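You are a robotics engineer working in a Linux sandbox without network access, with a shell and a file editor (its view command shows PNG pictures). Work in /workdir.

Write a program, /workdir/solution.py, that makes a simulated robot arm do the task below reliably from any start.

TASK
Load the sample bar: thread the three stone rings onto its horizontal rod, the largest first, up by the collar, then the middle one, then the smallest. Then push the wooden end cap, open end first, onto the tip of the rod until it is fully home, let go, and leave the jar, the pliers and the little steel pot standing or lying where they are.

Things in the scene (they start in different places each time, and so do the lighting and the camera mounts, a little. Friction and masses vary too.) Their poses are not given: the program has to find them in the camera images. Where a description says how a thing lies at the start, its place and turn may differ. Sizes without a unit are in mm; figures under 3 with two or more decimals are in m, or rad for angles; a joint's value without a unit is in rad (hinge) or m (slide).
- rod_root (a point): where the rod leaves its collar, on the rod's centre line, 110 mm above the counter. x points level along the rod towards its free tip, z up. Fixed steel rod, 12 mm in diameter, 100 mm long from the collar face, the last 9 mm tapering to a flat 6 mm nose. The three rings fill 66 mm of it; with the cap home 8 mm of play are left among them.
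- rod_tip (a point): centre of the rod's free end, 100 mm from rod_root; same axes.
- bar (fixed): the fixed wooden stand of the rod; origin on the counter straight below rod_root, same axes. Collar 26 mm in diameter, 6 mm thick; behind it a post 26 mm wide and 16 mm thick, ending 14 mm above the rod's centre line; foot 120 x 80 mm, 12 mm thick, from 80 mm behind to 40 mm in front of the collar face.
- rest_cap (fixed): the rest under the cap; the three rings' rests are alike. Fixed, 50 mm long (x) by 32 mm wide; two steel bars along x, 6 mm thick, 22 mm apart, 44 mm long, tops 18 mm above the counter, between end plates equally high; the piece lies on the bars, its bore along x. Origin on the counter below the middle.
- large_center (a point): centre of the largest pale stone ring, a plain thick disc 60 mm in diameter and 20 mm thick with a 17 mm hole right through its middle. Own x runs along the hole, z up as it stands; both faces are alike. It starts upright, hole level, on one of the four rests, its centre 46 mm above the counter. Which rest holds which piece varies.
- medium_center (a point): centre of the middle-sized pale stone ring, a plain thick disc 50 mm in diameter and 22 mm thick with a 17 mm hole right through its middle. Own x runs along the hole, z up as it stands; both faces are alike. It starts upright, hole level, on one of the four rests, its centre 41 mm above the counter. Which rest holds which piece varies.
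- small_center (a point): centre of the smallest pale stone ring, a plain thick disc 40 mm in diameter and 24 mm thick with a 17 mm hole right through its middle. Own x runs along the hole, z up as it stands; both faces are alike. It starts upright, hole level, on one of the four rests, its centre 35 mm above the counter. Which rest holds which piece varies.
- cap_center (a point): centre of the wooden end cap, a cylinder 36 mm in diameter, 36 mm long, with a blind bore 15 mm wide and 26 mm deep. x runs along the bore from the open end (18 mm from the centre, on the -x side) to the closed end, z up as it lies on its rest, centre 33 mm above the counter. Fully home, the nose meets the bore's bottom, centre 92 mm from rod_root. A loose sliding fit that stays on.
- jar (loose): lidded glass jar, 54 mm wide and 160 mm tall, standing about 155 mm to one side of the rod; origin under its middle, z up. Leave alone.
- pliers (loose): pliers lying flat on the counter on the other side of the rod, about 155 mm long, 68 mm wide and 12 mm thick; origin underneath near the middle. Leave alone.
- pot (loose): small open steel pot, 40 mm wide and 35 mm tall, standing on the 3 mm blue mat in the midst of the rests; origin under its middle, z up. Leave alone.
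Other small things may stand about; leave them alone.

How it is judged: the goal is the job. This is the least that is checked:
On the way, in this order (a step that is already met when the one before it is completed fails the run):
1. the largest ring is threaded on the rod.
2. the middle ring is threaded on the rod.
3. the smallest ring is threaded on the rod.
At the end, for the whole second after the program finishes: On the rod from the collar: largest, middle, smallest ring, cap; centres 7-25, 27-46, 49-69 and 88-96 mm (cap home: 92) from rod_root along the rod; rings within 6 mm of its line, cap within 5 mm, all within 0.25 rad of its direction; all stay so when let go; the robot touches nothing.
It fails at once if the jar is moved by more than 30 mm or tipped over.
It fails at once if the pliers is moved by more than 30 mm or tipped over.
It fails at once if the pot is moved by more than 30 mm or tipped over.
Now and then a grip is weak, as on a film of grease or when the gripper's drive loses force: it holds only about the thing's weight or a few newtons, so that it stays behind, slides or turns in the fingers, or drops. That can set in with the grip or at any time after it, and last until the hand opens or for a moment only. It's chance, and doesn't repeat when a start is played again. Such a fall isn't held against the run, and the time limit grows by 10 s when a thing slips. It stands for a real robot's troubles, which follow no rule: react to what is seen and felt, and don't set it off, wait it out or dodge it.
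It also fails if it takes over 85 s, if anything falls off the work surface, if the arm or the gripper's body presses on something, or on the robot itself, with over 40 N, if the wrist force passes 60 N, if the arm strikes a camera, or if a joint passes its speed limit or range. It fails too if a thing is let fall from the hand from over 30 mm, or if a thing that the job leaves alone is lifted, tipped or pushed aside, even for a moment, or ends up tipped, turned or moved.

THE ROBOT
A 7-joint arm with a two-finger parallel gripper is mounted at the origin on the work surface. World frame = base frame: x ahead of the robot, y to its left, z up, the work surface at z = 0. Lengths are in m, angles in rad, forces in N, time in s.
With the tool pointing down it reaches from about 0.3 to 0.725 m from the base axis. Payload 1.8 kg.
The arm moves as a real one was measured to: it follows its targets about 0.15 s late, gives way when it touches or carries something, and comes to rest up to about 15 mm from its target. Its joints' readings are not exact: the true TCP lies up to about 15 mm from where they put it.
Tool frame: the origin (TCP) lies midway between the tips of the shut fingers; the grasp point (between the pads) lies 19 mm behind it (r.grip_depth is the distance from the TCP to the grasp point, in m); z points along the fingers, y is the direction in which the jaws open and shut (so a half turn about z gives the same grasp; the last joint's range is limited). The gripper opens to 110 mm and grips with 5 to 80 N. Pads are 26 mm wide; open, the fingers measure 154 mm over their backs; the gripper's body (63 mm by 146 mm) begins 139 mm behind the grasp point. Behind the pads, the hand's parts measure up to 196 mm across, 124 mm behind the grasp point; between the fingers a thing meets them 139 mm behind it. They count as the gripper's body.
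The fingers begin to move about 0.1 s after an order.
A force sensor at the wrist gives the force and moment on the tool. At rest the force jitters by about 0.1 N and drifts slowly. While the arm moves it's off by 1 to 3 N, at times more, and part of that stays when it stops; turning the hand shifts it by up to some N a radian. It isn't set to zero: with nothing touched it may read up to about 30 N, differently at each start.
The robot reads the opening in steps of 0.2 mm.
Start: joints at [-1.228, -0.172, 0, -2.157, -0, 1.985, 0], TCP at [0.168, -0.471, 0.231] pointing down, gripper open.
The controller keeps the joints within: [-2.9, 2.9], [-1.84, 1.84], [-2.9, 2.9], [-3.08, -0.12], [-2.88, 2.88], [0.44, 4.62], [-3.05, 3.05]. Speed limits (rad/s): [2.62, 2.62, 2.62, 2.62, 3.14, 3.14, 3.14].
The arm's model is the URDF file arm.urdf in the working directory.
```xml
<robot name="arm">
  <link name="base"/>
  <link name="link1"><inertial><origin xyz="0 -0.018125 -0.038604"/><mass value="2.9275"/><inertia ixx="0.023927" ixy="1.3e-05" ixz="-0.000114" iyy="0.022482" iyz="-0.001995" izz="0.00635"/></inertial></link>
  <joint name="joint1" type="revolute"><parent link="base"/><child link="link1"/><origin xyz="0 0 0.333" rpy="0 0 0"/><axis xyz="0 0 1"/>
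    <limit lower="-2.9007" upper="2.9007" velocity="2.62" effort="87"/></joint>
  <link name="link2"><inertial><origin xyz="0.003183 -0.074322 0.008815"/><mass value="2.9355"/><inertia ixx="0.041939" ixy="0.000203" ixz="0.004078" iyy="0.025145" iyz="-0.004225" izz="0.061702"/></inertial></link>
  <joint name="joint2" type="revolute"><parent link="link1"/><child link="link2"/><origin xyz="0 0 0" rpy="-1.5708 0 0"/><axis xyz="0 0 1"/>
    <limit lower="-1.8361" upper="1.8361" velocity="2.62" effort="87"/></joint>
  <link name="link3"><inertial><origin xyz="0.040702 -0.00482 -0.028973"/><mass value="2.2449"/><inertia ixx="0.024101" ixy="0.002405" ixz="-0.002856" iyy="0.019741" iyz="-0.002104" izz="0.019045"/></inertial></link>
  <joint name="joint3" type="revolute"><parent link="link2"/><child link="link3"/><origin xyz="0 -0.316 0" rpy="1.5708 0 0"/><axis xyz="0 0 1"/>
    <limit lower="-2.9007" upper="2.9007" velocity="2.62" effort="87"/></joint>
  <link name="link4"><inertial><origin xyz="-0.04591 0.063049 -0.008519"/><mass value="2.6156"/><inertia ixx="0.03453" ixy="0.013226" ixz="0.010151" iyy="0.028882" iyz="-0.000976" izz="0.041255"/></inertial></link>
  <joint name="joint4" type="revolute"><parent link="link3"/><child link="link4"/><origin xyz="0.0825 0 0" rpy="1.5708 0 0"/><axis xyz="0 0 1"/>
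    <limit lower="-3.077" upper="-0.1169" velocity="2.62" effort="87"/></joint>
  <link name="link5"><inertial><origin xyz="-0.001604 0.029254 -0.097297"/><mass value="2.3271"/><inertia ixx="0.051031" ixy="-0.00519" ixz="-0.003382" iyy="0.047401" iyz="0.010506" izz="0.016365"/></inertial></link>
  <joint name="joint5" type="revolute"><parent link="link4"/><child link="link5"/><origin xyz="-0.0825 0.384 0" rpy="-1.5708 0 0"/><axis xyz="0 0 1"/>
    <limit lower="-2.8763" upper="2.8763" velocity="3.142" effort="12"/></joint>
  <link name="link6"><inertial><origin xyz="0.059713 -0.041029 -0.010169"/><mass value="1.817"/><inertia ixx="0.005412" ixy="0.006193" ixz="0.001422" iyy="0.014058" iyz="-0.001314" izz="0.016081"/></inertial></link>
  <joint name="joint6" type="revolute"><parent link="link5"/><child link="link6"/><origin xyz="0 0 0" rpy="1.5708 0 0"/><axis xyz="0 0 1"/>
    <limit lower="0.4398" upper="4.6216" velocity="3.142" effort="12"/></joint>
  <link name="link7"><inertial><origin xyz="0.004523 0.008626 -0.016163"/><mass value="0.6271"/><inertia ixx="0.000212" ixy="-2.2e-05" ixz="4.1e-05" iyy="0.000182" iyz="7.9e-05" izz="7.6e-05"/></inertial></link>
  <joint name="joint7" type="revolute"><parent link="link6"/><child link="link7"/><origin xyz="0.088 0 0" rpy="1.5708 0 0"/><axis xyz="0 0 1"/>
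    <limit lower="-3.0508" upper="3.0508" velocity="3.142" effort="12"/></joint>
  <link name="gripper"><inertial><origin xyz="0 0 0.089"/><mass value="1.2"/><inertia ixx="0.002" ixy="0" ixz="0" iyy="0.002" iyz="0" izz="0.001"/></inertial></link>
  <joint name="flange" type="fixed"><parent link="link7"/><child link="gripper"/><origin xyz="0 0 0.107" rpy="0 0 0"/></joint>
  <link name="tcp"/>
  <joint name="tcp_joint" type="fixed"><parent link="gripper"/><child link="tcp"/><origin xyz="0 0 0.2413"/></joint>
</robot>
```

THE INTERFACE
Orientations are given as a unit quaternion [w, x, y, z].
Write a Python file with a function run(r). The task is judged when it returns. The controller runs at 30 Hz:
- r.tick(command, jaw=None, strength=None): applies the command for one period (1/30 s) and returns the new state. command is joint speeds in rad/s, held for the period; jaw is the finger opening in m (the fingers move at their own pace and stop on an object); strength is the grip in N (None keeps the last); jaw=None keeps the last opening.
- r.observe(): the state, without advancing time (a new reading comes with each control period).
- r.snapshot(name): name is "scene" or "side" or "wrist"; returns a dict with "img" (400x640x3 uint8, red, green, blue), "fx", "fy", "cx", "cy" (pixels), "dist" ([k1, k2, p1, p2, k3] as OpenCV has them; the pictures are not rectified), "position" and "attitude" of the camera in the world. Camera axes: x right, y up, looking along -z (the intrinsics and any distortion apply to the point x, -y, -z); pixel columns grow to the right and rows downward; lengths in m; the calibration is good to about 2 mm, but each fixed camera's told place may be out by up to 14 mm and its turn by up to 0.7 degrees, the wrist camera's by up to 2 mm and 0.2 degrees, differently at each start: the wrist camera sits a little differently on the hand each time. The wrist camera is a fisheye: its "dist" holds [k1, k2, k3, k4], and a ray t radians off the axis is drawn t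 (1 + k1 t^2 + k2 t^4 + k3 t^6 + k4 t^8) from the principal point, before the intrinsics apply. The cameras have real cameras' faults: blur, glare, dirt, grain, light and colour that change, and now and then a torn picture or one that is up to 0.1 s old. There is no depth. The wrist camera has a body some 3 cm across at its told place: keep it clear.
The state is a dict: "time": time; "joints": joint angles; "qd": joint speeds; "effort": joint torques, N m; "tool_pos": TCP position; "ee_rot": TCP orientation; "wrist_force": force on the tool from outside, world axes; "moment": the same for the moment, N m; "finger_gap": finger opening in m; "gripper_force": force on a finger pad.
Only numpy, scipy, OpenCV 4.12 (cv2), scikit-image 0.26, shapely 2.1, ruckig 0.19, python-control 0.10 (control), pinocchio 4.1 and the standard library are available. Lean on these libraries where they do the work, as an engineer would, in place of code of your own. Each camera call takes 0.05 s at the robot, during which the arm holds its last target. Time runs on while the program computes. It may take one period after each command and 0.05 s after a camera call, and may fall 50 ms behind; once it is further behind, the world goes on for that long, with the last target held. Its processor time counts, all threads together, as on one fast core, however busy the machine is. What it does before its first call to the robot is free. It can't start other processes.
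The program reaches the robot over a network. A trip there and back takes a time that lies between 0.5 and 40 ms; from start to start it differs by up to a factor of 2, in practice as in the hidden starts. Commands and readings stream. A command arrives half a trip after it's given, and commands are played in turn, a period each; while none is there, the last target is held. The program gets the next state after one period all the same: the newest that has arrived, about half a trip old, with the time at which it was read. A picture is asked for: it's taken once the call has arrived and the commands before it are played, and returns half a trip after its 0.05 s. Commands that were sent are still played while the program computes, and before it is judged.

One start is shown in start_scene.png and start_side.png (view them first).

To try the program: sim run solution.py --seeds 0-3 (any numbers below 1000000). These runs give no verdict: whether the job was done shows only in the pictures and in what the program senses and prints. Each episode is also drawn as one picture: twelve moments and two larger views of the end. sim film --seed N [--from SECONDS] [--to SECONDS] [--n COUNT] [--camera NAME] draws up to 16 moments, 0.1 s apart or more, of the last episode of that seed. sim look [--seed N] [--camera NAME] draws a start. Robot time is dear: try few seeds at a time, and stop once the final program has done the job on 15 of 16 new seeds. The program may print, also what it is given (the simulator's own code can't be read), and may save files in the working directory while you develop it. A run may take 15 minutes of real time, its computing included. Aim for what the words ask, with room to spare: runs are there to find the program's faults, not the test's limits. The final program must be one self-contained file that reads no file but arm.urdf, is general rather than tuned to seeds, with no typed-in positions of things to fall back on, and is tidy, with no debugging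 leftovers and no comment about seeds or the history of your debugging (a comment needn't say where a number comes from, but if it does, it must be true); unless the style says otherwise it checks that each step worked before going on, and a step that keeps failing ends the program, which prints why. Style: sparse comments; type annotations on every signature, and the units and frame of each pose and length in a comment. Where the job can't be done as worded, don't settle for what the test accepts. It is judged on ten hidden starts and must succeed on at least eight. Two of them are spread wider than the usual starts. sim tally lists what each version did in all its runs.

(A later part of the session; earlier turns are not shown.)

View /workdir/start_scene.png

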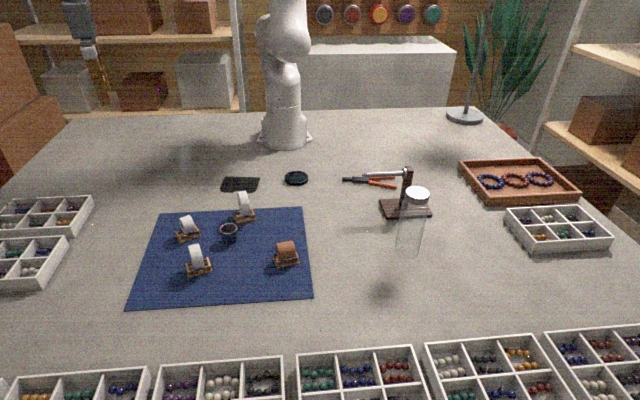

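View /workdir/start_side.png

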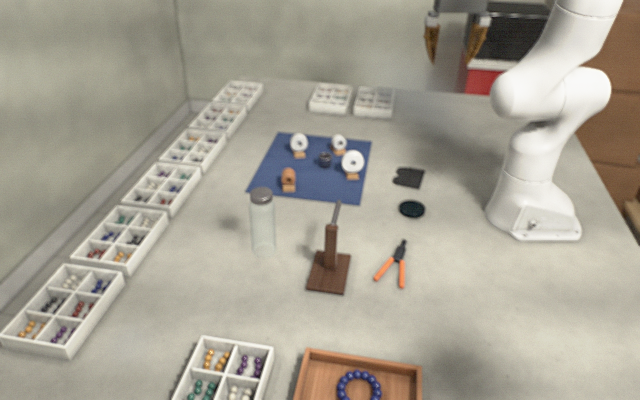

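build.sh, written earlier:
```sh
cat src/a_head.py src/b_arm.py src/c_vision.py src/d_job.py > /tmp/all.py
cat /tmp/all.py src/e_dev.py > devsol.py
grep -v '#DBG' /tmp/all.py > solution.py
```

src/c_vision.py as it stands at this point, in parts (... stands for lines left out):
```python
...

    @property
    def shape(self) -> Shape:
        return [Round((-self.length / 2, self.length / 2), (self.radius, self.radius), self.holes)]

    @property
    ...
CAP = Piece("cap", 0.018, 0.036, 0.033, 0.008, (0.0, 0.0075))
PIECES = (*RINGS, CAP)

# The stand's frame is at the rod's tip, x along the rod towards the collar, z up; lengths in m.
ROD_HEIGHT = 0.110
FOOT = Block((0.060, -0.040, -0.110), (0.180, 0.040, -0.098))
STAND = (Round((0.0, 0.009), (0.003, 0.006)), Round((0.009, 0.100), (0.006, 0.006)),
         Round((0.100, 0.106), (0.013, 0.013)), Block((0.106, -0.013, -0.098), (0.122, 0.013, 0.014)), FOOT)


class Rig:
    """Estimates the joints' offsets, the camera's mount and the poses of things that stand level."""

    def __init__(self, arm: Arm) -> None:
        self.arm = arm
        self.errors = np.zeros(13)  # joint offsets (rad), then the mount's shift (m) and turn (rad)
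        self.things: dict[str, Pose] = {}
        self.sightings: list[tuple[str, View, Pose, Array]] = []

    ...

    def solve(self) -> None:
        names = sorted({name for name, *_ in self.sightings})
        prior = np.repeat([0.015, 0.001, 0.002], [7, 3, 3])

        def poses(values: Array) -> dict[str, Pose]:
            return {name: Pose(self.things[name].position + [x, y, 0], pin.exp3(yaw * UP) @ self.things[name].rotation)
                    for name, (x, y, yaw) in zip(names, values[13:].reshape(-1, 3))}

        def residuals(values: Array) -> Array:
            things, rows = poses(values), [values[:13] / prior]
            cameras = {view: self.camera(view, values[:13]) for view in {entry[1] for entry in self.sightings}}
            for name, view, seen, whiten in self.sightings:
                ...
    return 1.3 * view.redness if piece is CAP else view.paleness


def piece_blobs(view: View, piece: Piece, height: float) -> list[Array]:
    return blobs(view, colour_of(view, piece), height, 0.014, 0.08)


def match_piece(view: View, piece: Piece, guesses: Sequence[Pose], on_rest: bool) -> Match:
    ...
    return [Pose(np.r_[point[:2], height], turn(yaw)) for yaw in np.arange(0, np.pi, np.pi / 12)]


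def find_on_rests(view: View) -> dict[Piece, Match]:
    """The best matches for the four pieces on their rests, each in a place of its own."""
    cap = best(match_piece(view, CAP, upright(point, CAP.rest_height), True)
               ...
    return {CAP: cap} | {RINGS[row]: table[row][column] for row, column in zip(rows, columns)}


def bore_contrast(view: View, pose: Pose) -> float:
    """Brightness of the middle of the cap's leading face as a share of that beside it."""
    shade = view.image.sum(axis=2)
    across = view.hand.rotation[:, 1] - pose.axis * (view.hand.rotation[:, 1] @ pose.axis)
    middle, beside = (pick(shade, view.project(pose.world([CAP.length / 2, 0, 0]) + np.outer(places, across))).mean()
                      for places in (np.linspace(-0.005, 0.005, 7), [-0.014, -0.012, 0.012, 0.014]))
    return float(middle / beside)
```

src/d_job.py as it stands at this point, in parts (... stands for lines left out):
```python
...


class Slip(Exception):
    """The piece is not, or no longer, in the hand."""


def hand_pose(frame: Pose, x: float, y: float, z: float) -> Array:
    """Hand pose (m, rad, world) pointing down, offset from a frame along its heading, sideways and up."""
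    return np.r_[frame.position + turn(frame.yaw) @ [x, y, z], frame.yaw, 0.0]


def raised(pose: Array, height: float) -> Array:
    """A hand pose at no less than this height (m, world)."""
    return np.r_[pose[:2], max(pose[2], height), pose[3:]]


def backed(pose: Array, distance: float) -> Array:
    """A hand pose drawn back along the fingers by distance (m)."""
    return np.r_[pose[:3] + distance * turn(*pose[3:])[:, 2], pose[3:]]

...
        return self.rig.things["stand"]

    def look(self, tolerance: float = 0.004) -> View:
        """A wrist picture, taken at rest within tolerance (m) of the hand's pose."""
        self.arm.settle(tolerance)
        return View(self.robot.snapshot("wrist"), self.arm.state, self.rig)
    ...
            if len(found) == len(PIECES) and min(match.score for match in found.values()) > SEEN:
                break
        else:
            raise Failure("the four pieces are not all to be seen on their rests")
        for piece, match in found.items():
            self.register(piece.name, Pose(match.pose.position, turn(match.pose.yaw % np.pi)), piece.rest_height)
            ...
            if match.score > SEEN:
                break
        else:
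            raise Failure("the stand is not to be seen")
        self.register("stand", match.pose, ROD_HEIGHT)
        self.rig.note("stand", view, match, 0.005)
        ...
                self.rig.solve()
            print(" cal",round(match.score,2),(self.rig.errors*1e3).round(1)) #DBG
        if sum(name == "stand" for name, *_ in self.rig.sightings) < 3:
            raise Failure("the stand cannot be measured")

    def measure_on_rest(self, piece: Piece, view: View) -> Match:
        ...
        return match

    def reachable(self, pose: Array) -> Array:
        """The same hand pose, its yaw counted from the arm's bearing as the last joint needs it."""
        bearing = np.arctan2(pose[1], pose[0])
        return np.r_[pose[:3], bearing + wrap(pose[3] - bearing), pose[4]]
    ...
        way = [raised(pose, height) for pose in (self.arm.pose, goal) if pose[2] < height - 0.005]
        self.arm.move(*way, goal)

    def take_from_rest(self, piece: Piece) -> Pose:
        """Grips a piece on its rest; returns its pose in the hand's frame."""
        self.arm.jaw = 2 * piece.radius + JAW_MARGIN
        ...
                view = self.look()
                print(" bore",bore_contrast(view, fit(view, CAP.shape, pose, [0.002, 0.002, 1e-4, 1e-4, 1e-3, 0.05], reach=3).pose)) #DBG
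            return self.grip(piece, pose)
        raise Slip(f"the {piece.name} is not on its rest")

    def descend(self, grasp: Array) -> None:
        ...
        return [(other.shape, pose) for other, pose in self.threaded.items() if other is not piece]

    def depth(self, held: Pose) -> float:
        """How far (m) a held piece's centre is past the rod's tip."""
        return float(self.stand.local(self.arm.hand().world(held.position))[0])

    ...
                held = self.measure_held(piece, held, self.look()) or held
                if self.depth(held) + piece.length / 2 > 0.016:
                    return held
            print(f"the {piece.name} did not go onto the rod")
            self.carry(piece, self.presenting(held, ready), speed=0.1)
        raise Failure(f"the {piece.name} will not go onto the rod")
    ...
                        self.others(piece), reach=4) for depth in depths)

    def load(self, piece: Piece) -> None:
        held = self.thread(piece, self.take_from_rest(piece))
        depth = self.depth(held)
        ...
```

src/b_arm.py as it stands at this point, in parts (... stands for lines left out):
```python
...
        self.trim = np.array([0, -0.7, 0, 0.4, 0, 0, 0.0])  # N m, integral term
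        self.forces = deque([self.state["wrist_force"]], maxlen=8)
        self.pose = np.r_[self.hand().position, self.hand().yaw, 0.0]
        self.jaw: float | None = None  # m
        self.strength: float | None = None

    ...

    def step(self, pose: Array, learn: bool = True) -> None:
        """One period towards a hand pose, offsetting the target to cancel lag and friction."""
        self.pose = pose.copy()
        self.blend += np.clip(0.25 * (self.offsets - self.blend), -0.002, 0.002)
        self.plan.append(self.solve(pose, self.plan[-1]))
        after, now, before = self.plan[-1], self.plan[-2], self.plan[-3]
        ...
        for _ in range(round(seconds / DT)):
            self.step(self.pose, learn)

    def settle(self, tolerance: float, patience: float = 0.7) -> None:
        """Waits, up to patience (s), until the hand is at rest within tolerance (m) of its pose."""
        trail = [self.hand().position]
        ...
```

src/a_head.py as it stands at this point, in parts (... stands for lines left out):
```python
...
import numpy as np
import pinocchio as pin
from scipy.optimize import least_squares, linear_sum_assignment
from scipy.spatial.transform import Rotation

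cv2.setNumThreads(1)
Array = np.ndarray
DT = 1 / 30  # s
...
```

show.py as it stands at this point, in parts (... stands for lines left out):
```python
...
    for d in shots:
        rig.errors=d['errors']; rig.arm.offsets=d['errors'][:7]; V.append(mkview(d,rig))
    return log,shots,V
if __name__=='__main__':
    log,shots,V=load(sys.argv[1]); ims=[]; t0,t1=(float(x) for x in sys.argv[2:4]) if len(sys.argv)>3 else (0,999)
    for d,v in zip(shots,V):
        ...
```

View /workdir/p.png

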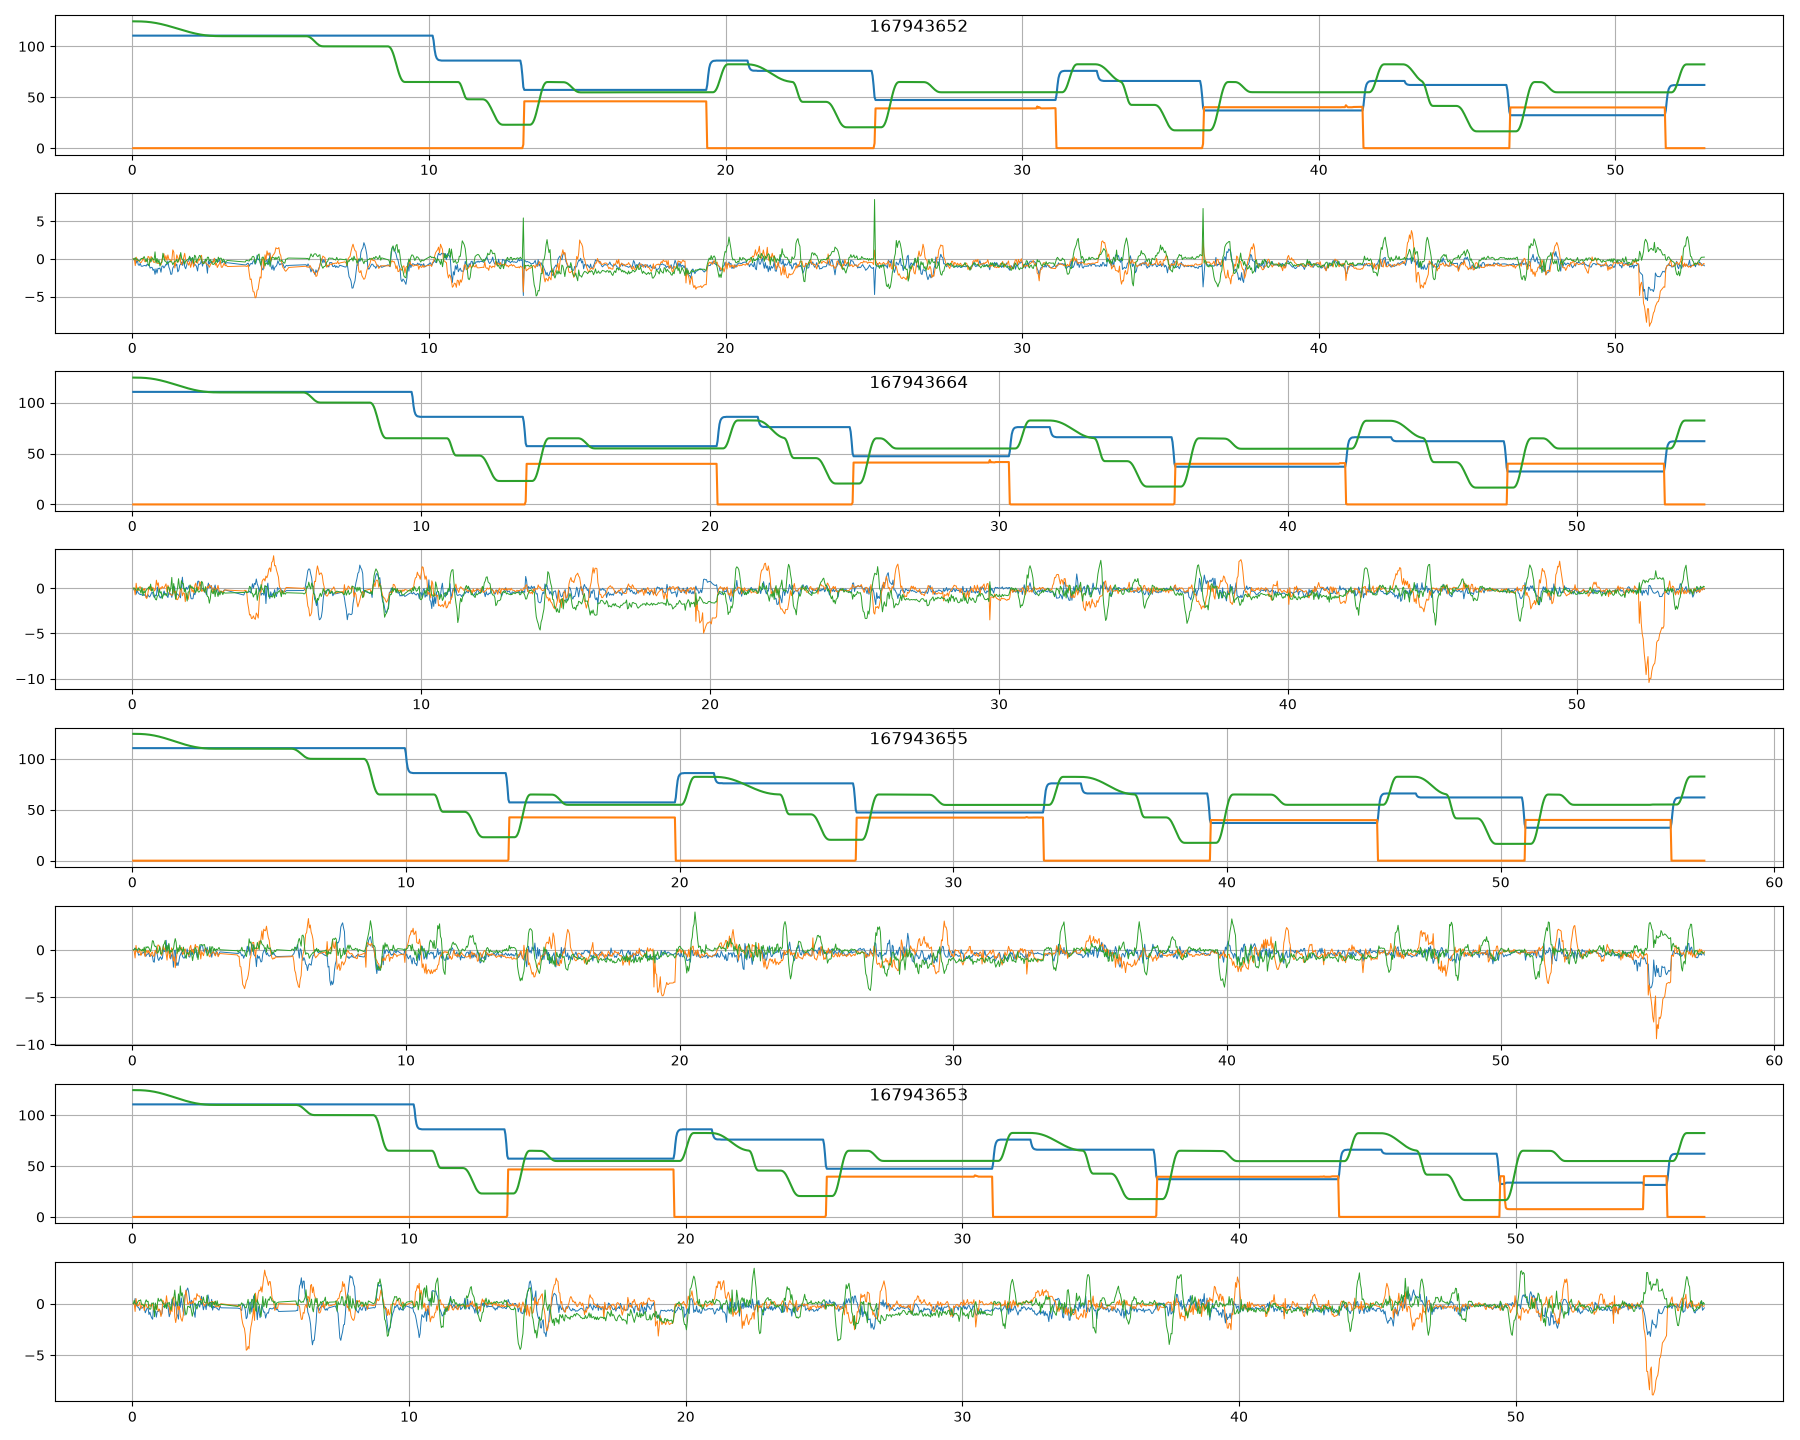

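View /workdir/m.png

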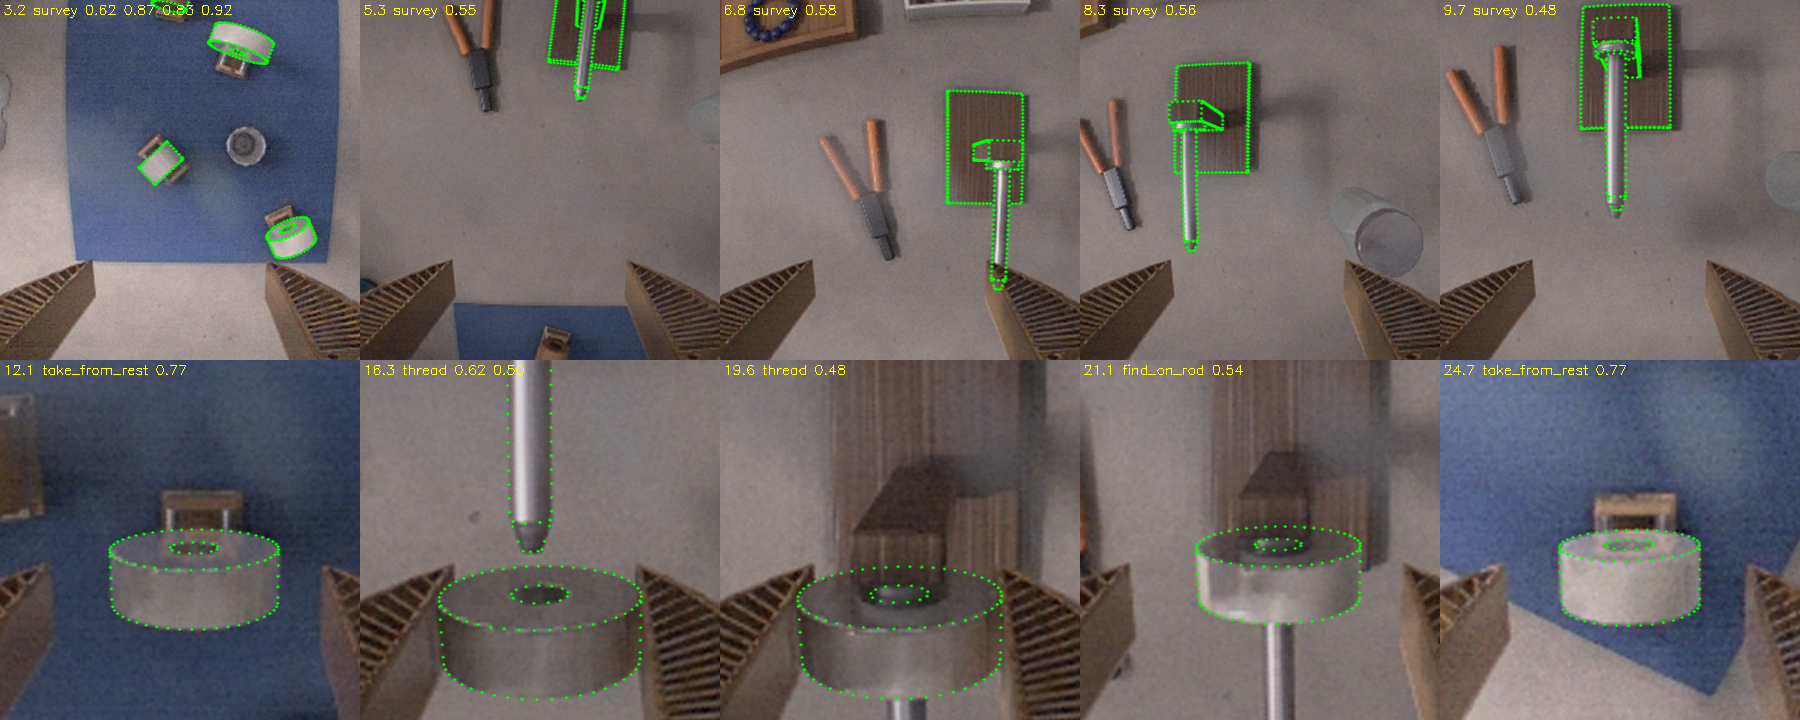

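```bash
cd /workdir; python3 - <<'E'
v=open('src/c_vision.py').read()
v=v.replace('''        return [Round((-self.length / 2, self.length / 2), (self.radius, self.radius), self.holes)]''','''        """As it looks: its rounded edges make it seem a little smaller."""
        half, radius = self.length / 2 - 0.0003, self.radius - 0.0004
        return [Round((-half, half), (radius, radius), self.holes)]''')
v=v.replace('''        self.errors = np.zeros(13)  # joint offsets (rad), then the mount's shift (m) and turn (rad)
''','''        self.errors = USUAL_ERRORS.copy()
        arm.offsets = self.errors[:7]
''')
v=v.replace('''        prior = np.repeat([0.015, 0.001, 0.002], [7, 3, 3])
''','').replace("[values[:13] / prior]","[(values[:13] - USUAL_ERRORS) / ERROR_SPREAD]")
v=v.replace('''class Rig:''','''# Joint offsets (rad), then the camera mount's shift (m) and turn (rad). Joint 5 reads low on this arm.
USUAL_ERRORS = 0.025 * np.eye(13)[4]
ERROR_SPREAD = np.r_[[0.008] * 4, 0.015, 0.008, 0.01, [0.001] * 3, [0.002] * 3]


class Rig:''')
v=v.replace('''def piece_blobs(view: View, piece: Piece, height: float) -> list[Array]:
    return blobs(view, colour_of(view, piece), height, 0.014, 0.08)
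''','''def piece_blobs(view: View, piece: Piece, height: float, fill_holes: bool = False) -> list[Array]:
    colour = colour_of(view, piece)
    if fill_holes:
        colour = cv2.morphologyEx(colour, cv2.MORPH_CLOSE, cv2.getStructuringElement(cv2.MORPH_ELLIPSE, (13, 13)))
    return blobs(view, colour, height, 0.014, 0.08)
''')
v=v.replace('''def find_on_rests''','''def fallen(piece: Piece, point: Array) -> list[Pose]:
    """Guesses for a piece on the counter or the mat, over a world point (m): on its rim or on either face."""
    faces = [Pose(np.r_[point[:2], GROUND + piece.length / 2], turn(0.0, pitch)) for pitch in (np.pi / 2, -np.pi / 2)]
    return upright(point, GROUND + piece.radius) + faces[:2 if piece is CAP else 1]


def find_jar(views: Sequence[View], stand: Pose) -> Array:
    """World position (m) of the jar's lid, which is on one side of the rod or the other."""
    sides = np.arange(0.125, 0.19, 0.003)
    places = stand.world([(x, y, JAR_HEIGHT - ROD_HEIGHT) for x in np.arange(-0.09, 0.15, 0.003) for y in (*sides, *-sides)])
    rim = circle(0.0, 1.0, 0.3)[:, [1, 2, 0]]
    scores = np.zeros(len(places))
    for view in views:
        inner, outer = (view.project((places[:, None] + (JAR_RADIUS + step) * rim).reshape(-1, 3)) for step in (-0.002, 0.003))
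        step = np.linalg.norm(pick(view.image, inner) - pick(view.image, outer), axis=1)
        scores += (np.tanh(step / 0.15) * view.sees(inner) * view.sees(outer)).reshape(len(places), -1).mean(axis=1)
    return places[scores.argmax()]


def find_on_rests''')
v=v.replace("ROD_HEIGHT = 0.110\n","ROD_HEIGHT = 0.110\n").replace("# The stand's frame is","GROUND = 0.0015  # m, world: between the counter and the top of the mat\nJAR_RADIUS, JAR_HEIGHT = 0.027, 0.160  # m\n\n# The stand's frame is")
i=v.index('def bore_contrast')
v=v[:i]+'''def bore_contrast(view: View, pose: Pose) -> float:
    """Brightness of the middle of the cap's leading face as a share of that beside it."""
    across = view.hand.rotation[:, 1] - pose.axis * (view.hand.rotation[:, 1] @ pose.axis)
    centres = pose.world([CAP.length / 2, 0, 0]) + np.outer([-0.003, 0, 0.003], np.cross(pose.axis, across))
    middle, beside = (np.array([pick(view.image, view.project(centre + np.outer(places, across))).mean() for centre in centres])
                      for places in (np.linspace(-0.005, 0.005, 7), [-0.013, -0.011, 0.011, 0.013]))
    return float((middle / beside).min())


'''
open('src/c_vision.py','w').write(v)
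E
cat > src/d_job.py <<'E'
GRIP = 40.0  # N
JAW_MARGIN = 0.026  # m, opening beyond a piece's diameter
TRAVEL_HEIGHT = 0.13  # m, world, of the grasp point: a carried piece clears those on the rests
LOOK_HEIGHT = 0.22  # m, world, of the grasp point: a carried piece clears the jar
SEEN = 0.42  # least score of a match that is believed
ENTERED = 0.016  # m past the rod's tip: a leading face this far is on the rod
# Viewpoints (m, world x and y of the grasp point) over the right and the left half of the arm's reach.
RIGHT_VIEWS = ((0.53, -0.27), (0.48, -0.22), (0.59, -0.32), (0.53, -0.15))
LEFT_VIEWS = ((0.52, 0.12), (0.58, 0.18), (0.45, 0.15), (0.52, 0.04))


class Slip(Exception):
    """The piece is not, or no longer, in the hand."""


def hand_pose(frame: Pose, x: float, y: float, z: float) -> Array:
    """Hand pose (m, rad, world) pointing down, offset from a frame along its heading, sideways and up."""
    return np.r_[frame.position + turn(frame.yaw) @ [x, y, z], frame.yaw, 0.0]


def placing(frame: Pose, held: Pose, x: float = 0.0, y: float = 0.0, z: float = 0.0) -> Array:
    """Hand pose (m, rad, world) that lines a held piece up with a level frame, its centre at x, y, z (m) in it."""
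    return np.r_[frame.world([x, y, z]) - turn(frame.yaw, -held.pitch) @ held.position, frame.yaw, -held.pitch]


def raised(pose: Array, height: float) -> Array:
    """A hand pose at no less than this height (m, world)."""
    return np.r_[pose[:2], max(pose[2], height), pose[3:]]


def backed(pose: Array, distance: float) -> Array:
    """A hand pose drawn back along the fingers by distance (m)."""
    return np.r_[pose[:3] + distance * turn(*pose[3:])[:, 2], pose[3:]]


def reachable(pose: Array) -> Array:
    """The same hand pose, its yaw counted from the arm's bearing as the last joint needs it."""
    bearing = np.arctan2(pose[1], pose[0])
    return np.r_[pose[:3], bearing + wrap(pose[3] - bearing), pose[4]]


def reversed_pose(pose: Pose) -> Pose:
    return pose.compose(Pose(np.zeros(3), turn(np.pi)))


class Job:
    """The steps of the task. "held" is a piece's pose in the hand's frame; other poses are in the world."""

    def __init__(self, robot: Any) -> None:
        self.robot = robot
        self.arm = Arm(robot)
        self.rig = Rig(self.arm)
        self.jar: Array | None = None  # m, world
        self.first_views: list[View] = []
        self.threaded: dict[Piece, Pose] = {}

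    @property
    def stand(self) -> Pose:
        return self.rig.things["stand"]

    def look(self, tolerance: float = 0.004) -> View:
        """A wrist picture, taken at rest within tolerance (m) of the hand's pose."""
        self.arm.settle(tolerance)
        return View(self.robot.snapshot("wrist"), self.arm.state, self.rig)

    def covers(self) -> list[Placed]:
        """What may hide a piece on the rod."""
        return [(STAND[2:4], self.stand), *((piece.shape, pose) for piece, pose in self.threaded.items())]

    # Finding things

    def survey(self) -> None:
        """Finds the pieces, the stand and the jar, and calibrates the arm on them."""
        for place in RIGHT_VIEWS:
            self.arm.move(np.r_[place, LOOK_HEIGHT, np.pi / 2, 0.12], speed=0.7)
            view = self.look()
            found = find_on_rests(view)
            print("found",[(p.name,round(m.score,2),m.pose.position.round(3),round(m.pose.yaw,2)) for p,m in found.items()]) #DBG
            if len(found) == len(PIECES) and min(match.score for match in found.values()) > 0.5:
                break
        else:
            raise Failure("the four pieces are not all to be seen on their rests")
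        self.first_views.append(view)
        for piece, match in found.items():
            self.rig.things[piece.name] = Pose(np.r_[match.pose.position[:2], piece.rest_height],
                                               turn(match.pose.yaw % np.pi))
            self.note_on_rest(piece, view)

        for place in LEFT_VIEWS:
            self.arm.move(np.r_[place, LOOK_HEIGHT, np.pi / 2, 0.0], speed=0.6)
            view = self.look()
            match = find_stand(view)
            print("stand",round(match.score,2),match.pose.position.round(3),round(match.pose.yaw,2)) #DBG
            if match.score > SEEN:
                break
        else:
            raise Failure("the stand is not to be seen")
        self.first_views.append(view)
        self.rig.things["stand"] = Pose(np.r_[match.pose.position[:2], ROD_HEIGHT], turn(match.pose.yaw))
        self.rig.note("stand", view, match, 0.005)
        for side in (0.075, -0.065):
            self.measure_stand(side)
        for view in self.first_views:
            view.place(self.rig)
        self.jar = find_jar(self.first_views[1:], self.stand)
        print("jar",self.stand.local(self.jar).round(3)) #DBG

    def measure_stand(self, side: float) -> None:
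        """Adds a view of the stand from this far (m) to the side of the rod."""
        for along in (0.0, 0.03, -0.03):
            self.arm.move(hand_pose(self.stand, along, side, 0.09))
            view = self.look()
            match = fit_stand(view, self.stand)
            print(" cal",round(match.score,2),(self.stand.local(match.pose.position)*1e3).round(1)) #DBG
            if match.score > SEEN:
                self.first_views.append(view)
                self.rig.note("stand", view, match, 0.004)
                self.rig.solve()
                return
        raise Failure("the stand cannot be measured")

    def note_on_rest(self, piece: Piece, view: View) -> bool:
        match = fit(view, piece.shape, self.rig.things[piece.name], [0.004, 0.004, 0.002, 1e-4, 0.02, 0.08])
        print(" rest",round(match.score,2),(self.rig.things[piece.name].relative(match.pose).position*1e3).round(1)) #DBG
        if match.score > SEEN:
            self.rig.note(piece.name, view, match, 0.008)
        return match.score > SEEN

    def find_on_rod(self, piece: Piece, expected: float) -> Pose | None:
        """Looks for a piece hanging on the rod, first at the expected depth (m past the tip)."""
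        deepest = min(piece.home, expected + 0.012)
        for depths in ([min(expected, piece.home)], np.arange(deepest, -0.01, -0.005)):
            view = self.look()
            match = best(fit(view, piece.shape, self.stand.shifted(depth, 0, 0.006 - max(piece.holes)),
                             [0.003, 0.001, 3e-4, 1e-4, 0.04, 0.04], self.covers(), reach=4) for depth in depths)
            print(" on rod",round(match.score,2),(self.stand.local(match.pose.position)*1e3).round(1),round(match.pose.pitch,2),"t",self.arm.state["time"]) #DBG
            if match.score > SEEN:
                return match.pose
        return None

    def match_stray(self, piece: Piece, view: View, point: Array) -> Match:
        """The best match near a world point (m) for a piece that is on its rest or has fallen."""
        rest = self.rig.things[piece.name]
        matches = [match_piece(view, piece, fallen(piece, point), False)]
        if np.linalg.norm((point - rest.position)[:2]) < 0.025:
            match = match_piece(view, piece, [rest], True)
            matches.append(Match(match.pose, match.score + 0.03))
        return best(matches)

    def search(self, piece: Piece, near: Array) -> Pose:
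        """Finds a piece that has left the hand near a world point (m)."""
        waiting = [self.rig.things[other.name].position for other in PIECES[PIECES.index(piece) + 1:]]
        middle = self.stand.world([-0.06, 0, 0])[:2] - [0, 0.08]
        for place in (near[:2] - [0, 0.08], middle, RIGHT_VIEWS[0], (0.38, -0.08), (0.66, -0.05), LEFT_VIEWS[1]):
            self.travel(np.r_[place, LOOK_HEIGHT, np.pi / 2, 0.0], LOOK_HEIGHT)
            view = self.look()
            points = [point for point in piece_blobs(view, piece, 0.025, fill_holes=True)
                      if all(np.linalg.norm((point - other)[:2]) > 0.025 for other in waiting)]
            matches = sorted((self.match_stray(piece, view, point) for point in points[:6]), key=lambda match: -match.score)
            print(" search",[(round(m.score,2),m.pose.position.round(3),round(m.pose.pitch,2)) for m in matches],"t",self.arm.state["time"]) #DBG
            for match in matches:
                if match.score > 0.5 and self.is_new(piece, match):
                    return match.pose
        raise Failure(f"the {piece.name} is nowhere to be seen")

    def is_new(self, piece: Piece, match: Match) -> bool:
        """False for a match to something else: a threaded ring, or a thing that was there from the start."""
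        if np.linalg.norm(match.pose.position - self.rig.things[piece.name].position) < 0.03:
            return True
        before = best(fit(view, piece.shape, match.pose, [0.002] * 3 + [0.02] * 3, reach=3) for view in self.first_views)
        return before.score < 0.8 * match.score

    # Moving

    def route(self, goal: Array, height: float = TRAVEL_HEIGHT) -> list[Array]:
        """Hand poses that lead to a goal at no less than height (m), and higher past the jar or the stand."""
        start, goal = self.arm.pose, reachable(goal)
        way = LineString([start[:2], goal[:2]])
        if way.distance(Point(self.stand.world([0.07, 0, 0])[:2])) < 0.115:
            height = max(height, 0.175)
        if way.distance(Point(self.jar[:2])) < 0.11:
            height = max(height, LOOK_HEIGHT)
        if max(abs(start[4]), abs(goal[4])) > 0.3:
            height = max(height, LOOK_HEIGHT + 0.02)
        return [raised(pose, height) for pose in (start, goal) if pose[2] < height - 0.012] + [goal]

    def travel(self, goal: Array, height: float = TRAVEL_HEIGHT) -> None:
        self.arm.move(*self.route(goal, height), speed=0.55)

    def lost(self, piece: Piece) -> bool:
        return self.arm.state["finger_gap"] < 2 * piece.radius - 0.014

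    def check_grip(self, piece: Piece) -> None:
        if self.lost(piece):
            raise Slip(f"the {piece.name} is not in the hand")

    def carry(self, piece: Piece, *poses: Array, speed: float = 0.35) -> None:
        self.arm.move(*poses, speed=speed, stop=lambda: self.lost(piece))
        self.check_grip(piece)

    def descend(self, pose: Array) -> bool:
        """Lowers the hand to a pose; False if it met something on the way and drew back."""
        zero = self.arm.force()
        if not self.arm.move(reachable(pose), speed=0.15, stop=lambda: np.linalg.norm(self.arm.force() - zero) > 7):
            self.arm.move(backed(self.arm.pose, 0.01), speed=0.2)
            return False
        self.arm.settle(0.001)
        return True

    # Gripping

    def release(self, piece: Piece) -> None:
        self.arm.jaw = 2 * piece.radius + JAW_MARGIN
        self.arm.hold(0.3, learn=False)

    def grip(self, piece: Piece, pose: Pose) -> Pose:
        """Shuts the hand on a piece, afresh if the pads feel slack; returns the piece as held."""
        for tries_left in (2, 1, 0):
            self.arm.jaw, self.arm.strength = 0.0, GRIP
            self.arm.hold(0.4, learn=False)
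            print(" grip",round(self.arm.state["finger_gap"],4),round(self.arm.state["gripper_force"],1)) #DBG
            self.check_grip(piece)
            if self.arm.state["gripper_force"] > GRIP / 2 or not tries_left:
                break
            self.release(piece)
        held = self.arm.hand().relative(pose)
        return Pose(held.position * [1, 0, 1], turn(0.0, np.arctan2(-held.axis[2], held.axis[0])))

    def reach(self, piece: Piece, pose: Pose, grasp: Array) -> float:
        """Puts the open fingers around a piece; returns its leading face's bore contrast (0 for a ring)."""
        if not self.descend(grasp):
            raise Slip(f"the fingers met something beside the {piece.name}")
        if piece is not CAP or abs(pose.pitch) > 0.8:
            return 0.0
        view = self.look()
        contrast = bore_contrast(view, fit(view, CAP.shape, pose, [0.002, 0.002, 1e-4, 1e-4, 1e-3, 0.05], reach=3).pose)
        print(" bore",round(contrast,2)) #DBG
        return contrast

    def take(self, piece: Piece, pose: Pose, grasp: Array) -> Pose:
        """Grips a piece from just above it, the cap with its open end leading; returns it as held."""
        contrast = self.reach(piece, pose, grasp)
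        if contrast > 0.85:
            print("no bore at this end of the cap; looking at the other")
            other, other_grasp = reversed_pose(pose), grasp + [0, 0, 0, np.pi, 0]
            self.travel(backed(other_grasp, 0.05))
            if self.reach(piece, other, other_grasp) < contrast:
                return self.grip(piece, other)
            self.travel(backed(grasp, 0.05))
            self.reach(piece, pose, grasp)
        return self.grip(piece, pose)

    def take_from_rest(self, piece: Piece) -> Pose:
        self.arm.jaw = 2 * piece.radius + JAW_MARGIN
        self.travel(hand_pose(self.rig.things[piece.name], 0, 0, 0.05))
        for _ in range(3):
            view = self.look()
            if self.note_on_rest(piece, view):
                self.rig.solve()
                view.place(self.rig)
                spread = [0.002, 0.002, 1e-4, 1e-4, 1e-3, 0.05]
                pose = fit(view, piece.shape, self.rig.things[piece.name], spread, reach=3).pose
                return self.take(piece, pose, hand_pose(pose, 0, 0, 0))
        raise Slip(f"the {piece.name} is not on its rest")

    def grasp_for(self, pose: Pose, yaw: float) -> Array:
        """Hand pose (m, rad, world) across a piece's diameter, tilted part of the way if its bore is steep."""
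        dip = np.arctan2(-pose.axis[2], pose.axis @ turn(yaw)[:, 0])
        pitch = dip - np.clip(dip, -0.75, 0.95)
        lowest = pose.position[2] - self.robot.grip_depth * np.cos(pitch) - 0.011 * abs(np.sin(pitch))
        return reachable(backed(np.r_[pose.position, yaw, pitch], max(0.0, 0.0055 - lowest) / np.cos(pitch)))

    def grasp_cost(self, piece: Piece, pose: Pose, grasp: Array, view: View) -> float:
        """Grows with a grasp's misfit, awkwardness, nearness to the jar and stand, and clutter under the fingers."""
        hand = Pose(grasp[:3], turn(*grasp[3:]))
        misfit = abs(pose.axis @ hand.rotation[:, 1])
        if misfit > 0.2 or abs(grasp[4]) > 0.85:
            return np.inf
        half = piece.radius + JAW_MARGIN / 2
        fingers = [(x, y * (half + 0.25 * (z + 0.02)), z) for x in (-0.013, 0.013) for y in (-1, 1) for z in np.arange(-0.02, 0.12, 0.015)]
        body = [(x, y, z) for x in (-0.032, 0, 0.032) for y in np.linspace(-0.098, 0.098, 9) for z in (0.124, 0.16)]
        points = hand.world([*fingers, *body, (0.095, -0.018, 0.19)])
        local = self.stand.local(points)
        at_jar = (np.linalg.norm((points - self.jar)[:, :2], axis=1) < JAR_RADIUS + 0.015) & (points[:, 2] < JAR_HEIGHT + 0.01)
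        at_stand = ((np.abs(local[:, :2] - [0.06, 0]) < [0.07, 0.035]).all(axis=1) & (local[:, 2] < 0.04)
                    & ((local[:, 2] > -0.04) | (local[:, 0] > 0.095)))
        tips = [(x, side * y, 0) for x in np.linspace(-0.014, 0.014 + 0.035 * np.sin(grasp[4]), 9)
                for y in np.linspace(half - 0.006, half + 0.012, 6) for side in (-1, 1)]
        colours = pick(view.image, view.project(Pose(np.r_[pose.position[:2], 0.012], turn(grasp[3])).world(tips)))
        tints = colours / (colours.sum(axis=1)[:, None] + 0.1)
        clutter = (8 * np.abs(tints - np.median(tints, axis=0)).sum(axis=1).mean()
                   + np.abs(colours - np.median(colours, axis=0)).mean())
        wrist = np.hypot(*hand.world([0, 0, 0.33])[:2])
        swing = abs(grasp[3] - np.arctan2(grasp[1], grasp[0]))
        return (5 * (at_jar.any() + 1.0 * at_stand.any()) + 20 * max(0.0, wrist - 0.7, 0.33 - wrist) + 5 * max(0.0, swing - 2.5)
                + 2 * clutter + 2 * misfit + 0.08 * abs(grasp[3] - self.stand.yaw))

    def plan_grasp(self, piece: Piece, pose: Pose, view: View) -> tuple[Pose, Array]:
        """The best grasp of a stray piece: its pose, turned end for end if that serves, and the hand's."""
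        if abs(pose.pitch) < 0.8:
            ends = [pose, reversed_pose(pose)]
        elif piece is CAP:
            top = pose if pose.pitch < 0 else reversed_pose(pose)
            ends = [top if bore_contrast(view, top) < 0.8 else reversed_pose(top)]
        else:
            ends = [pose if pose.pitch > 0 else reversed_pose(pose)]
        options = [(end, self.grasp_for(end, end.yaw + angle)) for end in ends for angle in np.arange(0, 6.2, np.pi / 12)]
        return min(options, key=lambda option: self.grasp_cost(piece, *option, view))

    def take_stray(self, piece: Piece, near: Array) -> Pose:
        """Finds and grips a piece that left the hand near a world point (m); returns it as held."""
        pose = self.search(piece, near)
        yaw = np.pi / 2 if abs(pose.pitch) > 0.8 else pose.yaw % np.pi
        self.travel(raised(hand_pose(Pose(pose.position, turn(yaw)), -0.04, 0, 0), 0.185))
        view = self.look()
        match = self.match_stray(piece, view, pose.position)
        print(" stray",round(match.score,2),match.pose.position.round(4),round(match.pose.yaw,2),round(match.pose.pitch,2)) #DBG
        if match.score < 0.5:
            raise Slip(f"the {piece.name} is not where it was seen")
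        pose, grasp = self.plan_grasp(piece, self.supported(piece, view, match.pose), view)
        print(" grasp",pose.position.round(4),grasp.round(3),"t",self.arm.state["time"]) #DBG
        self.travel(raised(grasp, pose.position[2] + 0.07))
        return self.take(piece, pose, grasp)

    def supported(self, piece: Piece, view: View, pose: Pose) -> Pose:
        """Refits a stray piece at the height that its support gives it, unless it seems to lie higher."""
        rest = self.rig.things[piece.name]
        free = fit(view, piece.shape, pose, [0.01, 0.01, 0.01, 1e-4, 0.2, 0.2]).pose
        heights = [GROUND + piece.radius * np.cos(free.pitch) + piece.length / 2 * abs(np.sin(free.pitch))]
        if np.linalg.norm((free.position - rest.position)[:2]) < 0.015 and abs(free.pitch) < 0.2:
            heights = [piece.rest_height]
        print(" support",free.position.round(4),round(free.pitch,2),heights) #DBG
        if free.position[2] > heights[0] + 0.008:
            return free
        return Pose(view.ground(view.project(free.position[None]), heights[0])[0], free.rotation)

    def take_on_rod(self, piece: Piece, pose: Pose) -> Pose:
        self.arm.jaw = 2 * piece.radius + JAW_MARGIN
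        grasp = hand_pose(self.stand, *self.stand.local(pose.position))
        self.travel(backed(grasp, 0.055))
        if not self.descend(grasp):
            raise Slip(f"the fingers met something beside the {piece.name}")
        return self.grip(piece, Pose(pose.position, self.stand.rotation))

    def put_back(self, piece: Piece, held: Pose) -> None:
        """Sets a held piece down on its rest."""
        pose = placing(self.rig.things[piece.name], held, z=0.002)
        self.arm.move(*self.route(raised(pose, pose[2] + 0.04)), speed=0.35)
        self.descend(pose)

    # Threading

    def measure_held(self, piece: Piece, held: Pose, view: View) -> Pose:
        """Updates a held piece from a picture."""
        self.check_grip(piece)
        spread = [0.003, 0.002, 0.003, 1e-4, 0.03, 0.02]
        match = fit(view, piece.shape, view.hand.compose(held), spread, self.covers(), reach=4)
        if match.score < 0.5:
            spread[:5] = 0.004, 0.002, 0.006, 1e-4, 0.12
            shifted = best(fit(view, piece.shape, view.hand.compose(Pose(held.position + [x, 0, z], turn(0, held.pitch + pitch))),
                               spread, self.covers())
                           for x, z in ((0, 0), (0, -0.012), (-0.008, 0)) for pitch in (-0.6, -0.3, 0, 0.3, 0.6))
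            print("  wide",round(match.score,2),round(shifted.score,2)) #DBG
            if shifted.score > match.score + 0.12:
                match = shifted
        seen = view.hand.relative(match.pose)
        print(" held",round(match.score,2),(held.position*1e3).round(1),(seen.position*1e3).round(1),round(held.pitch,3),round(seen.pitch,3)) #DBG
        if match.score < 0.35:
            return held
        # A picture tells the direction of the piece well and its distance poorly.
        ray = seen.position - view.mount.position
        noise = 0.0003**2 * np.eye(3) + 0.003**2 * np.outer(ray, ray) / (ray @ ray)
        change = seen.position - held.position
        prior = np.diag([0.0007, 0.002, 0.0005])**2
        if change @ np.linalg.solve(prior + noise, change) > 9:
            print("  moved") #DBG
            prior = np.diag([0.005, 0.002, 0.008])**2
        pitch = seen.pitch if abs(seen.pitch - held.pitch) > 0.06 else held.pitch
        return Pose(held.position + prior @ np.linalg.solve(prior + noise, change), turn(0.0, pitch))

    def measure_rod(self, piece: Piece, held: Pose, view: View, calibrate: bool) -> float:
        """How far (m) to the side the rod appears from where it is believed to be."""
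        covers = [*self.covers()[1:], (piece.shape, view.hand.compose(held))]
        if calibrate:
            match = fit(view, STAND, self.stand, [0.003, 0.003, 0.002, 0.006, 0.006, 0.01], covers, reach=5)
            if match.score > SEEN:
                self.rig.note("stand", view, match, 0.004)
                self.rig.solve()
                view.place(self.rig)
        match = fit(view, STAND, self.stand, [0.001, 0.002, 1e-4, 0.003, 0.002, 0.004], covers, reach=4)
        print(" rod",round(match.score,2),(self.stand.local(match.pose.position)*1e3).round(1),(self.rig.errors[1:7]*1e3).round(0)) #DBG
        return float(self.stand.local(match.pose.position)[1]) if match.score > 0.35 else 0.0

    def depth(self, held: Pose) -> float:
        """How far (m) a held piece's centre is past the rod's tip."""
        return float(self.stand.local(self.arm.hand().world(held.position))[0])

    def goal(self, piece: Piece) -> float:
        """Depth (m) for a piece; a ring stops where the pads, which are wider, would meet the one before."""
        if piece in (RINGS[0], CAP):
            return piece.home
        before = RINGS[RINGS.index(piece) - 1]
        face = self.stand.local(self.threaded[before].position)[0] - before.length / 2
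        return float(np.clip(face - 0.0135, piece.home - 0.004, piece.home - 0.002))

    def push(self, piece: Piece, held: Pose, side: float = 0.0, lift: float = 0.0) -> float:
        """Slides a held piece along the rod, yielding sideways, until it is there or stopped; returns its depth (m)."""
        goal = self.goal(piece) + (0.012 if piece is CAP else 0.0)
        zero = self.arm.force(5)
        place = np.array([self.depth(held), side, lift])  # m, stand's frame
        speed = 0.0
        peak=np.zeros(3) #DBG
        while place[0] < goal:
            self.check_grip(piece)
            force = (self.arm.force() - zero) @ self.stand.rotation
            peak=np.maximum(peak,abs(force)) #DBG
            if force[0] < -5 or np.linalg.norm(force) > 12:
                break
            entering = place[0] + piece.length / 2 < 0.012
            wanted = 0.03 if entering or piece is CAP else min(0.08, 0.02 + 3 * (goal - place[0]))
            speed += np.clip(wanted - speed, -0.3 * DT, 0.3 * DT)
            place += DT * np.r_[speed, 0.004 * (force[1:] - np.clip(force[1:], -1.2, 1.2))]
            self.arm.step(placing(self.stand, held, *place), learn=np.linalg.norm(force) < 1.5)
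        self.arm.hold(0.1, learn=False)
        reached = self.depth(held)
        print(" push",round(reached*1e3,1),(place*1e3).round(1),"peak",peak.round(1),"at",(self.stand.local(self.arm.hand().world(held.position))*1e3).round(1)) #DBG
        if place[0] > reached + 0.002:
            self.arm.move(placing(self.stand, held, reached + 0.001, *place[1:]), speed=0.1)
        return reached

    def thread(self, piece: Piece, held: Pose) -> float:
        """Brings a held piece onto the rod; returns its depth (m)."""
        ready = -piece.length / 2 - 0.016
        lane = np.clip(self.stand.local(self.arm.pose[:3])[0], -0.11, ready - 0.03)
        self.carry(piece, *self.route(placing(self.stand, held, lane, 0, 0.02)), placing(self.stand, held, ready))
        for attempt, lift in enumerate((0.0, 0.0, 0.004, -0.004)):
            view = self.look(0.002)
            held = self.measure_held(piece, held, view)
            side = self.measure_rod(piece, held, view, calibrate=attempt == 0)
            self.carry(piece, placing(self.stand, held, ready + 0.009, side, lift), speed=0.1)
            self.arm.settle(0.0008, 0.4)
            if self.push(piece, held, side, lift) + piece.length / 2 > ENTERED:
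                held = self.measure_held(piece, held, self.look())
                if self.depth(held) + piece.length / 2 > ENTERED:
                    return self.depth(held)
            print(f"the {piece.name} did not go onto the rod")
            self.carry(piece, placing(self.stand, held, ready), speed=0.1)
        self.put_back(piece, held)
        raise Slip(f"the {piece.name} is back on its rest")

    def load(self, piece: Piece) -> None:
        """Puts a piece in its place on the rod, taking it up again from wherever it gets left."""
        hanging: Pose | None = None
        near = self.rig.things[piece.name].position
        for attempt in range(5):
            try:
                if hanging is not None:
                    depth = self.push(piece, self.take_on_rod(piece, hanging))
                else:
                    depth = self.thread(piece, self.take_stray(piece, near) if attempt else self.take_from_rest(piece))
            except Slip as slip:
                print(slip)
                print("  t",self.arm.state["time"]) #DBG
                self.arm.stop()
                depth = self.stand.local(self.arm.hand().position)[0]
            near = self.arm.hand().position
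            self.release(piece)
            hanging = None
            if np.all(np.abs(self.stand.local(near) - [0.04, 0, 0]) < [0.06, 0.03, 0.04]):
                self.arm.move(backed(self.arm.pose, 0.055), speed=0.3)
                hanging = self.find_on_rod(piece, depth)
            if hanging is not None:
                short = self.goal(piece) - self.stand.local(hanging.position)[0]
                if short < (0.0025 if piece is CAP else 0.006):
                    self.threaded[piece] = hanging
                    return
                print(f"the {piece.name} is {1000 * short:.0f} mm short of its place")
        raise Failure(f"the {piece.name} is not in its place after five tries")


def run(r: Any) -> None:
    job = Job(r)
    try:
        job.survey()
        for piece in PIECES:
            job.load(piece)
    except Failure as failure:
        print(f"Stopped: {failure}.")
    else:
        print("Done: the three rings and the cap are on the rod.")
E
python3 - <<'E'
a=open('/workdir/src/b_arm.py').read()
a=a.replace("        self.pose = pose.copy()\n","        self.stride, self.pose = pose - self.pose, pose.copy()\n")
a=a.replace("        self.jaw: float","        self.stride = np.zeros(5)  # the pose's latest change\n        self.jaw: float")
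a=a.replace('''    def settle(''','''    def stop(self) -> None:
        """Brakes smoothly from a move that was cut short."""
        stride = self.stride
        for share in np.linspace(1, 0, 7)[1:]:
            self.step(self.pose + share * stride, learn=False)

    def settle(''')
open('/workdir/src/b_arm.py','w').write(a)
h=open('/workdir/src/a_head.py').read().replace("import Rotation\n","import Rotation\nfrom shapely import LineString, Point\n")
open('/workdir/src/a_head.py','w').write(h)
E
sh build.sh; cat > t6.py <<'E'
exec(open('show.py').read().split("if __name__")[0])
ims=[]
for f in sorted(glob.glob('data/r_*')):
    log,shots,V=load(f[7:-4]); S=Pose(*shots[5]['things']['stand']); rig=Rig(Arm(Rb())); rig.errors=shots[5]['errors']
    for v in V[1:4]: v.place(rig)
    t=time.time(); j=find_jar(V[1:4],S); print(S.local(j),time.time()-t)
    for v in V[1:4]: ims.append(draw(v,[([Round((0,.001),(.027,.027))],Pose(j,turn(0,np.pi/2)))],half=50,z=2))
    # null scores on rod, bore
    for d,v in zip(shots,V):
        if d['tag']=='take_from_rest' and abs(v.hand.position[2]-.033)<.005:
            k,p,R,s=d['fits'][-1]; print('bore',bore_contrast(v,v.camera.compose(Pose(p,R))))
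cv2.imwrite('m.png',grid(ims,6))
E
python3 t6.py
```

View /workdir/m.png

```text
[ 0.132 -0.158  0.05 ] 0.08696317672729492
bore 0.6238201260566711
[ 0.027 -0.143  0.05 ] 0.05196070671081543
bore 0.5880813598632812
[ 0.018 -0.149  0.05 ] 0.05336284637451172
bore 0.691333532333374
[ 0.036 -0.146  0.05 ] 0.05251431465148926
bore 0.6626331210136414
```

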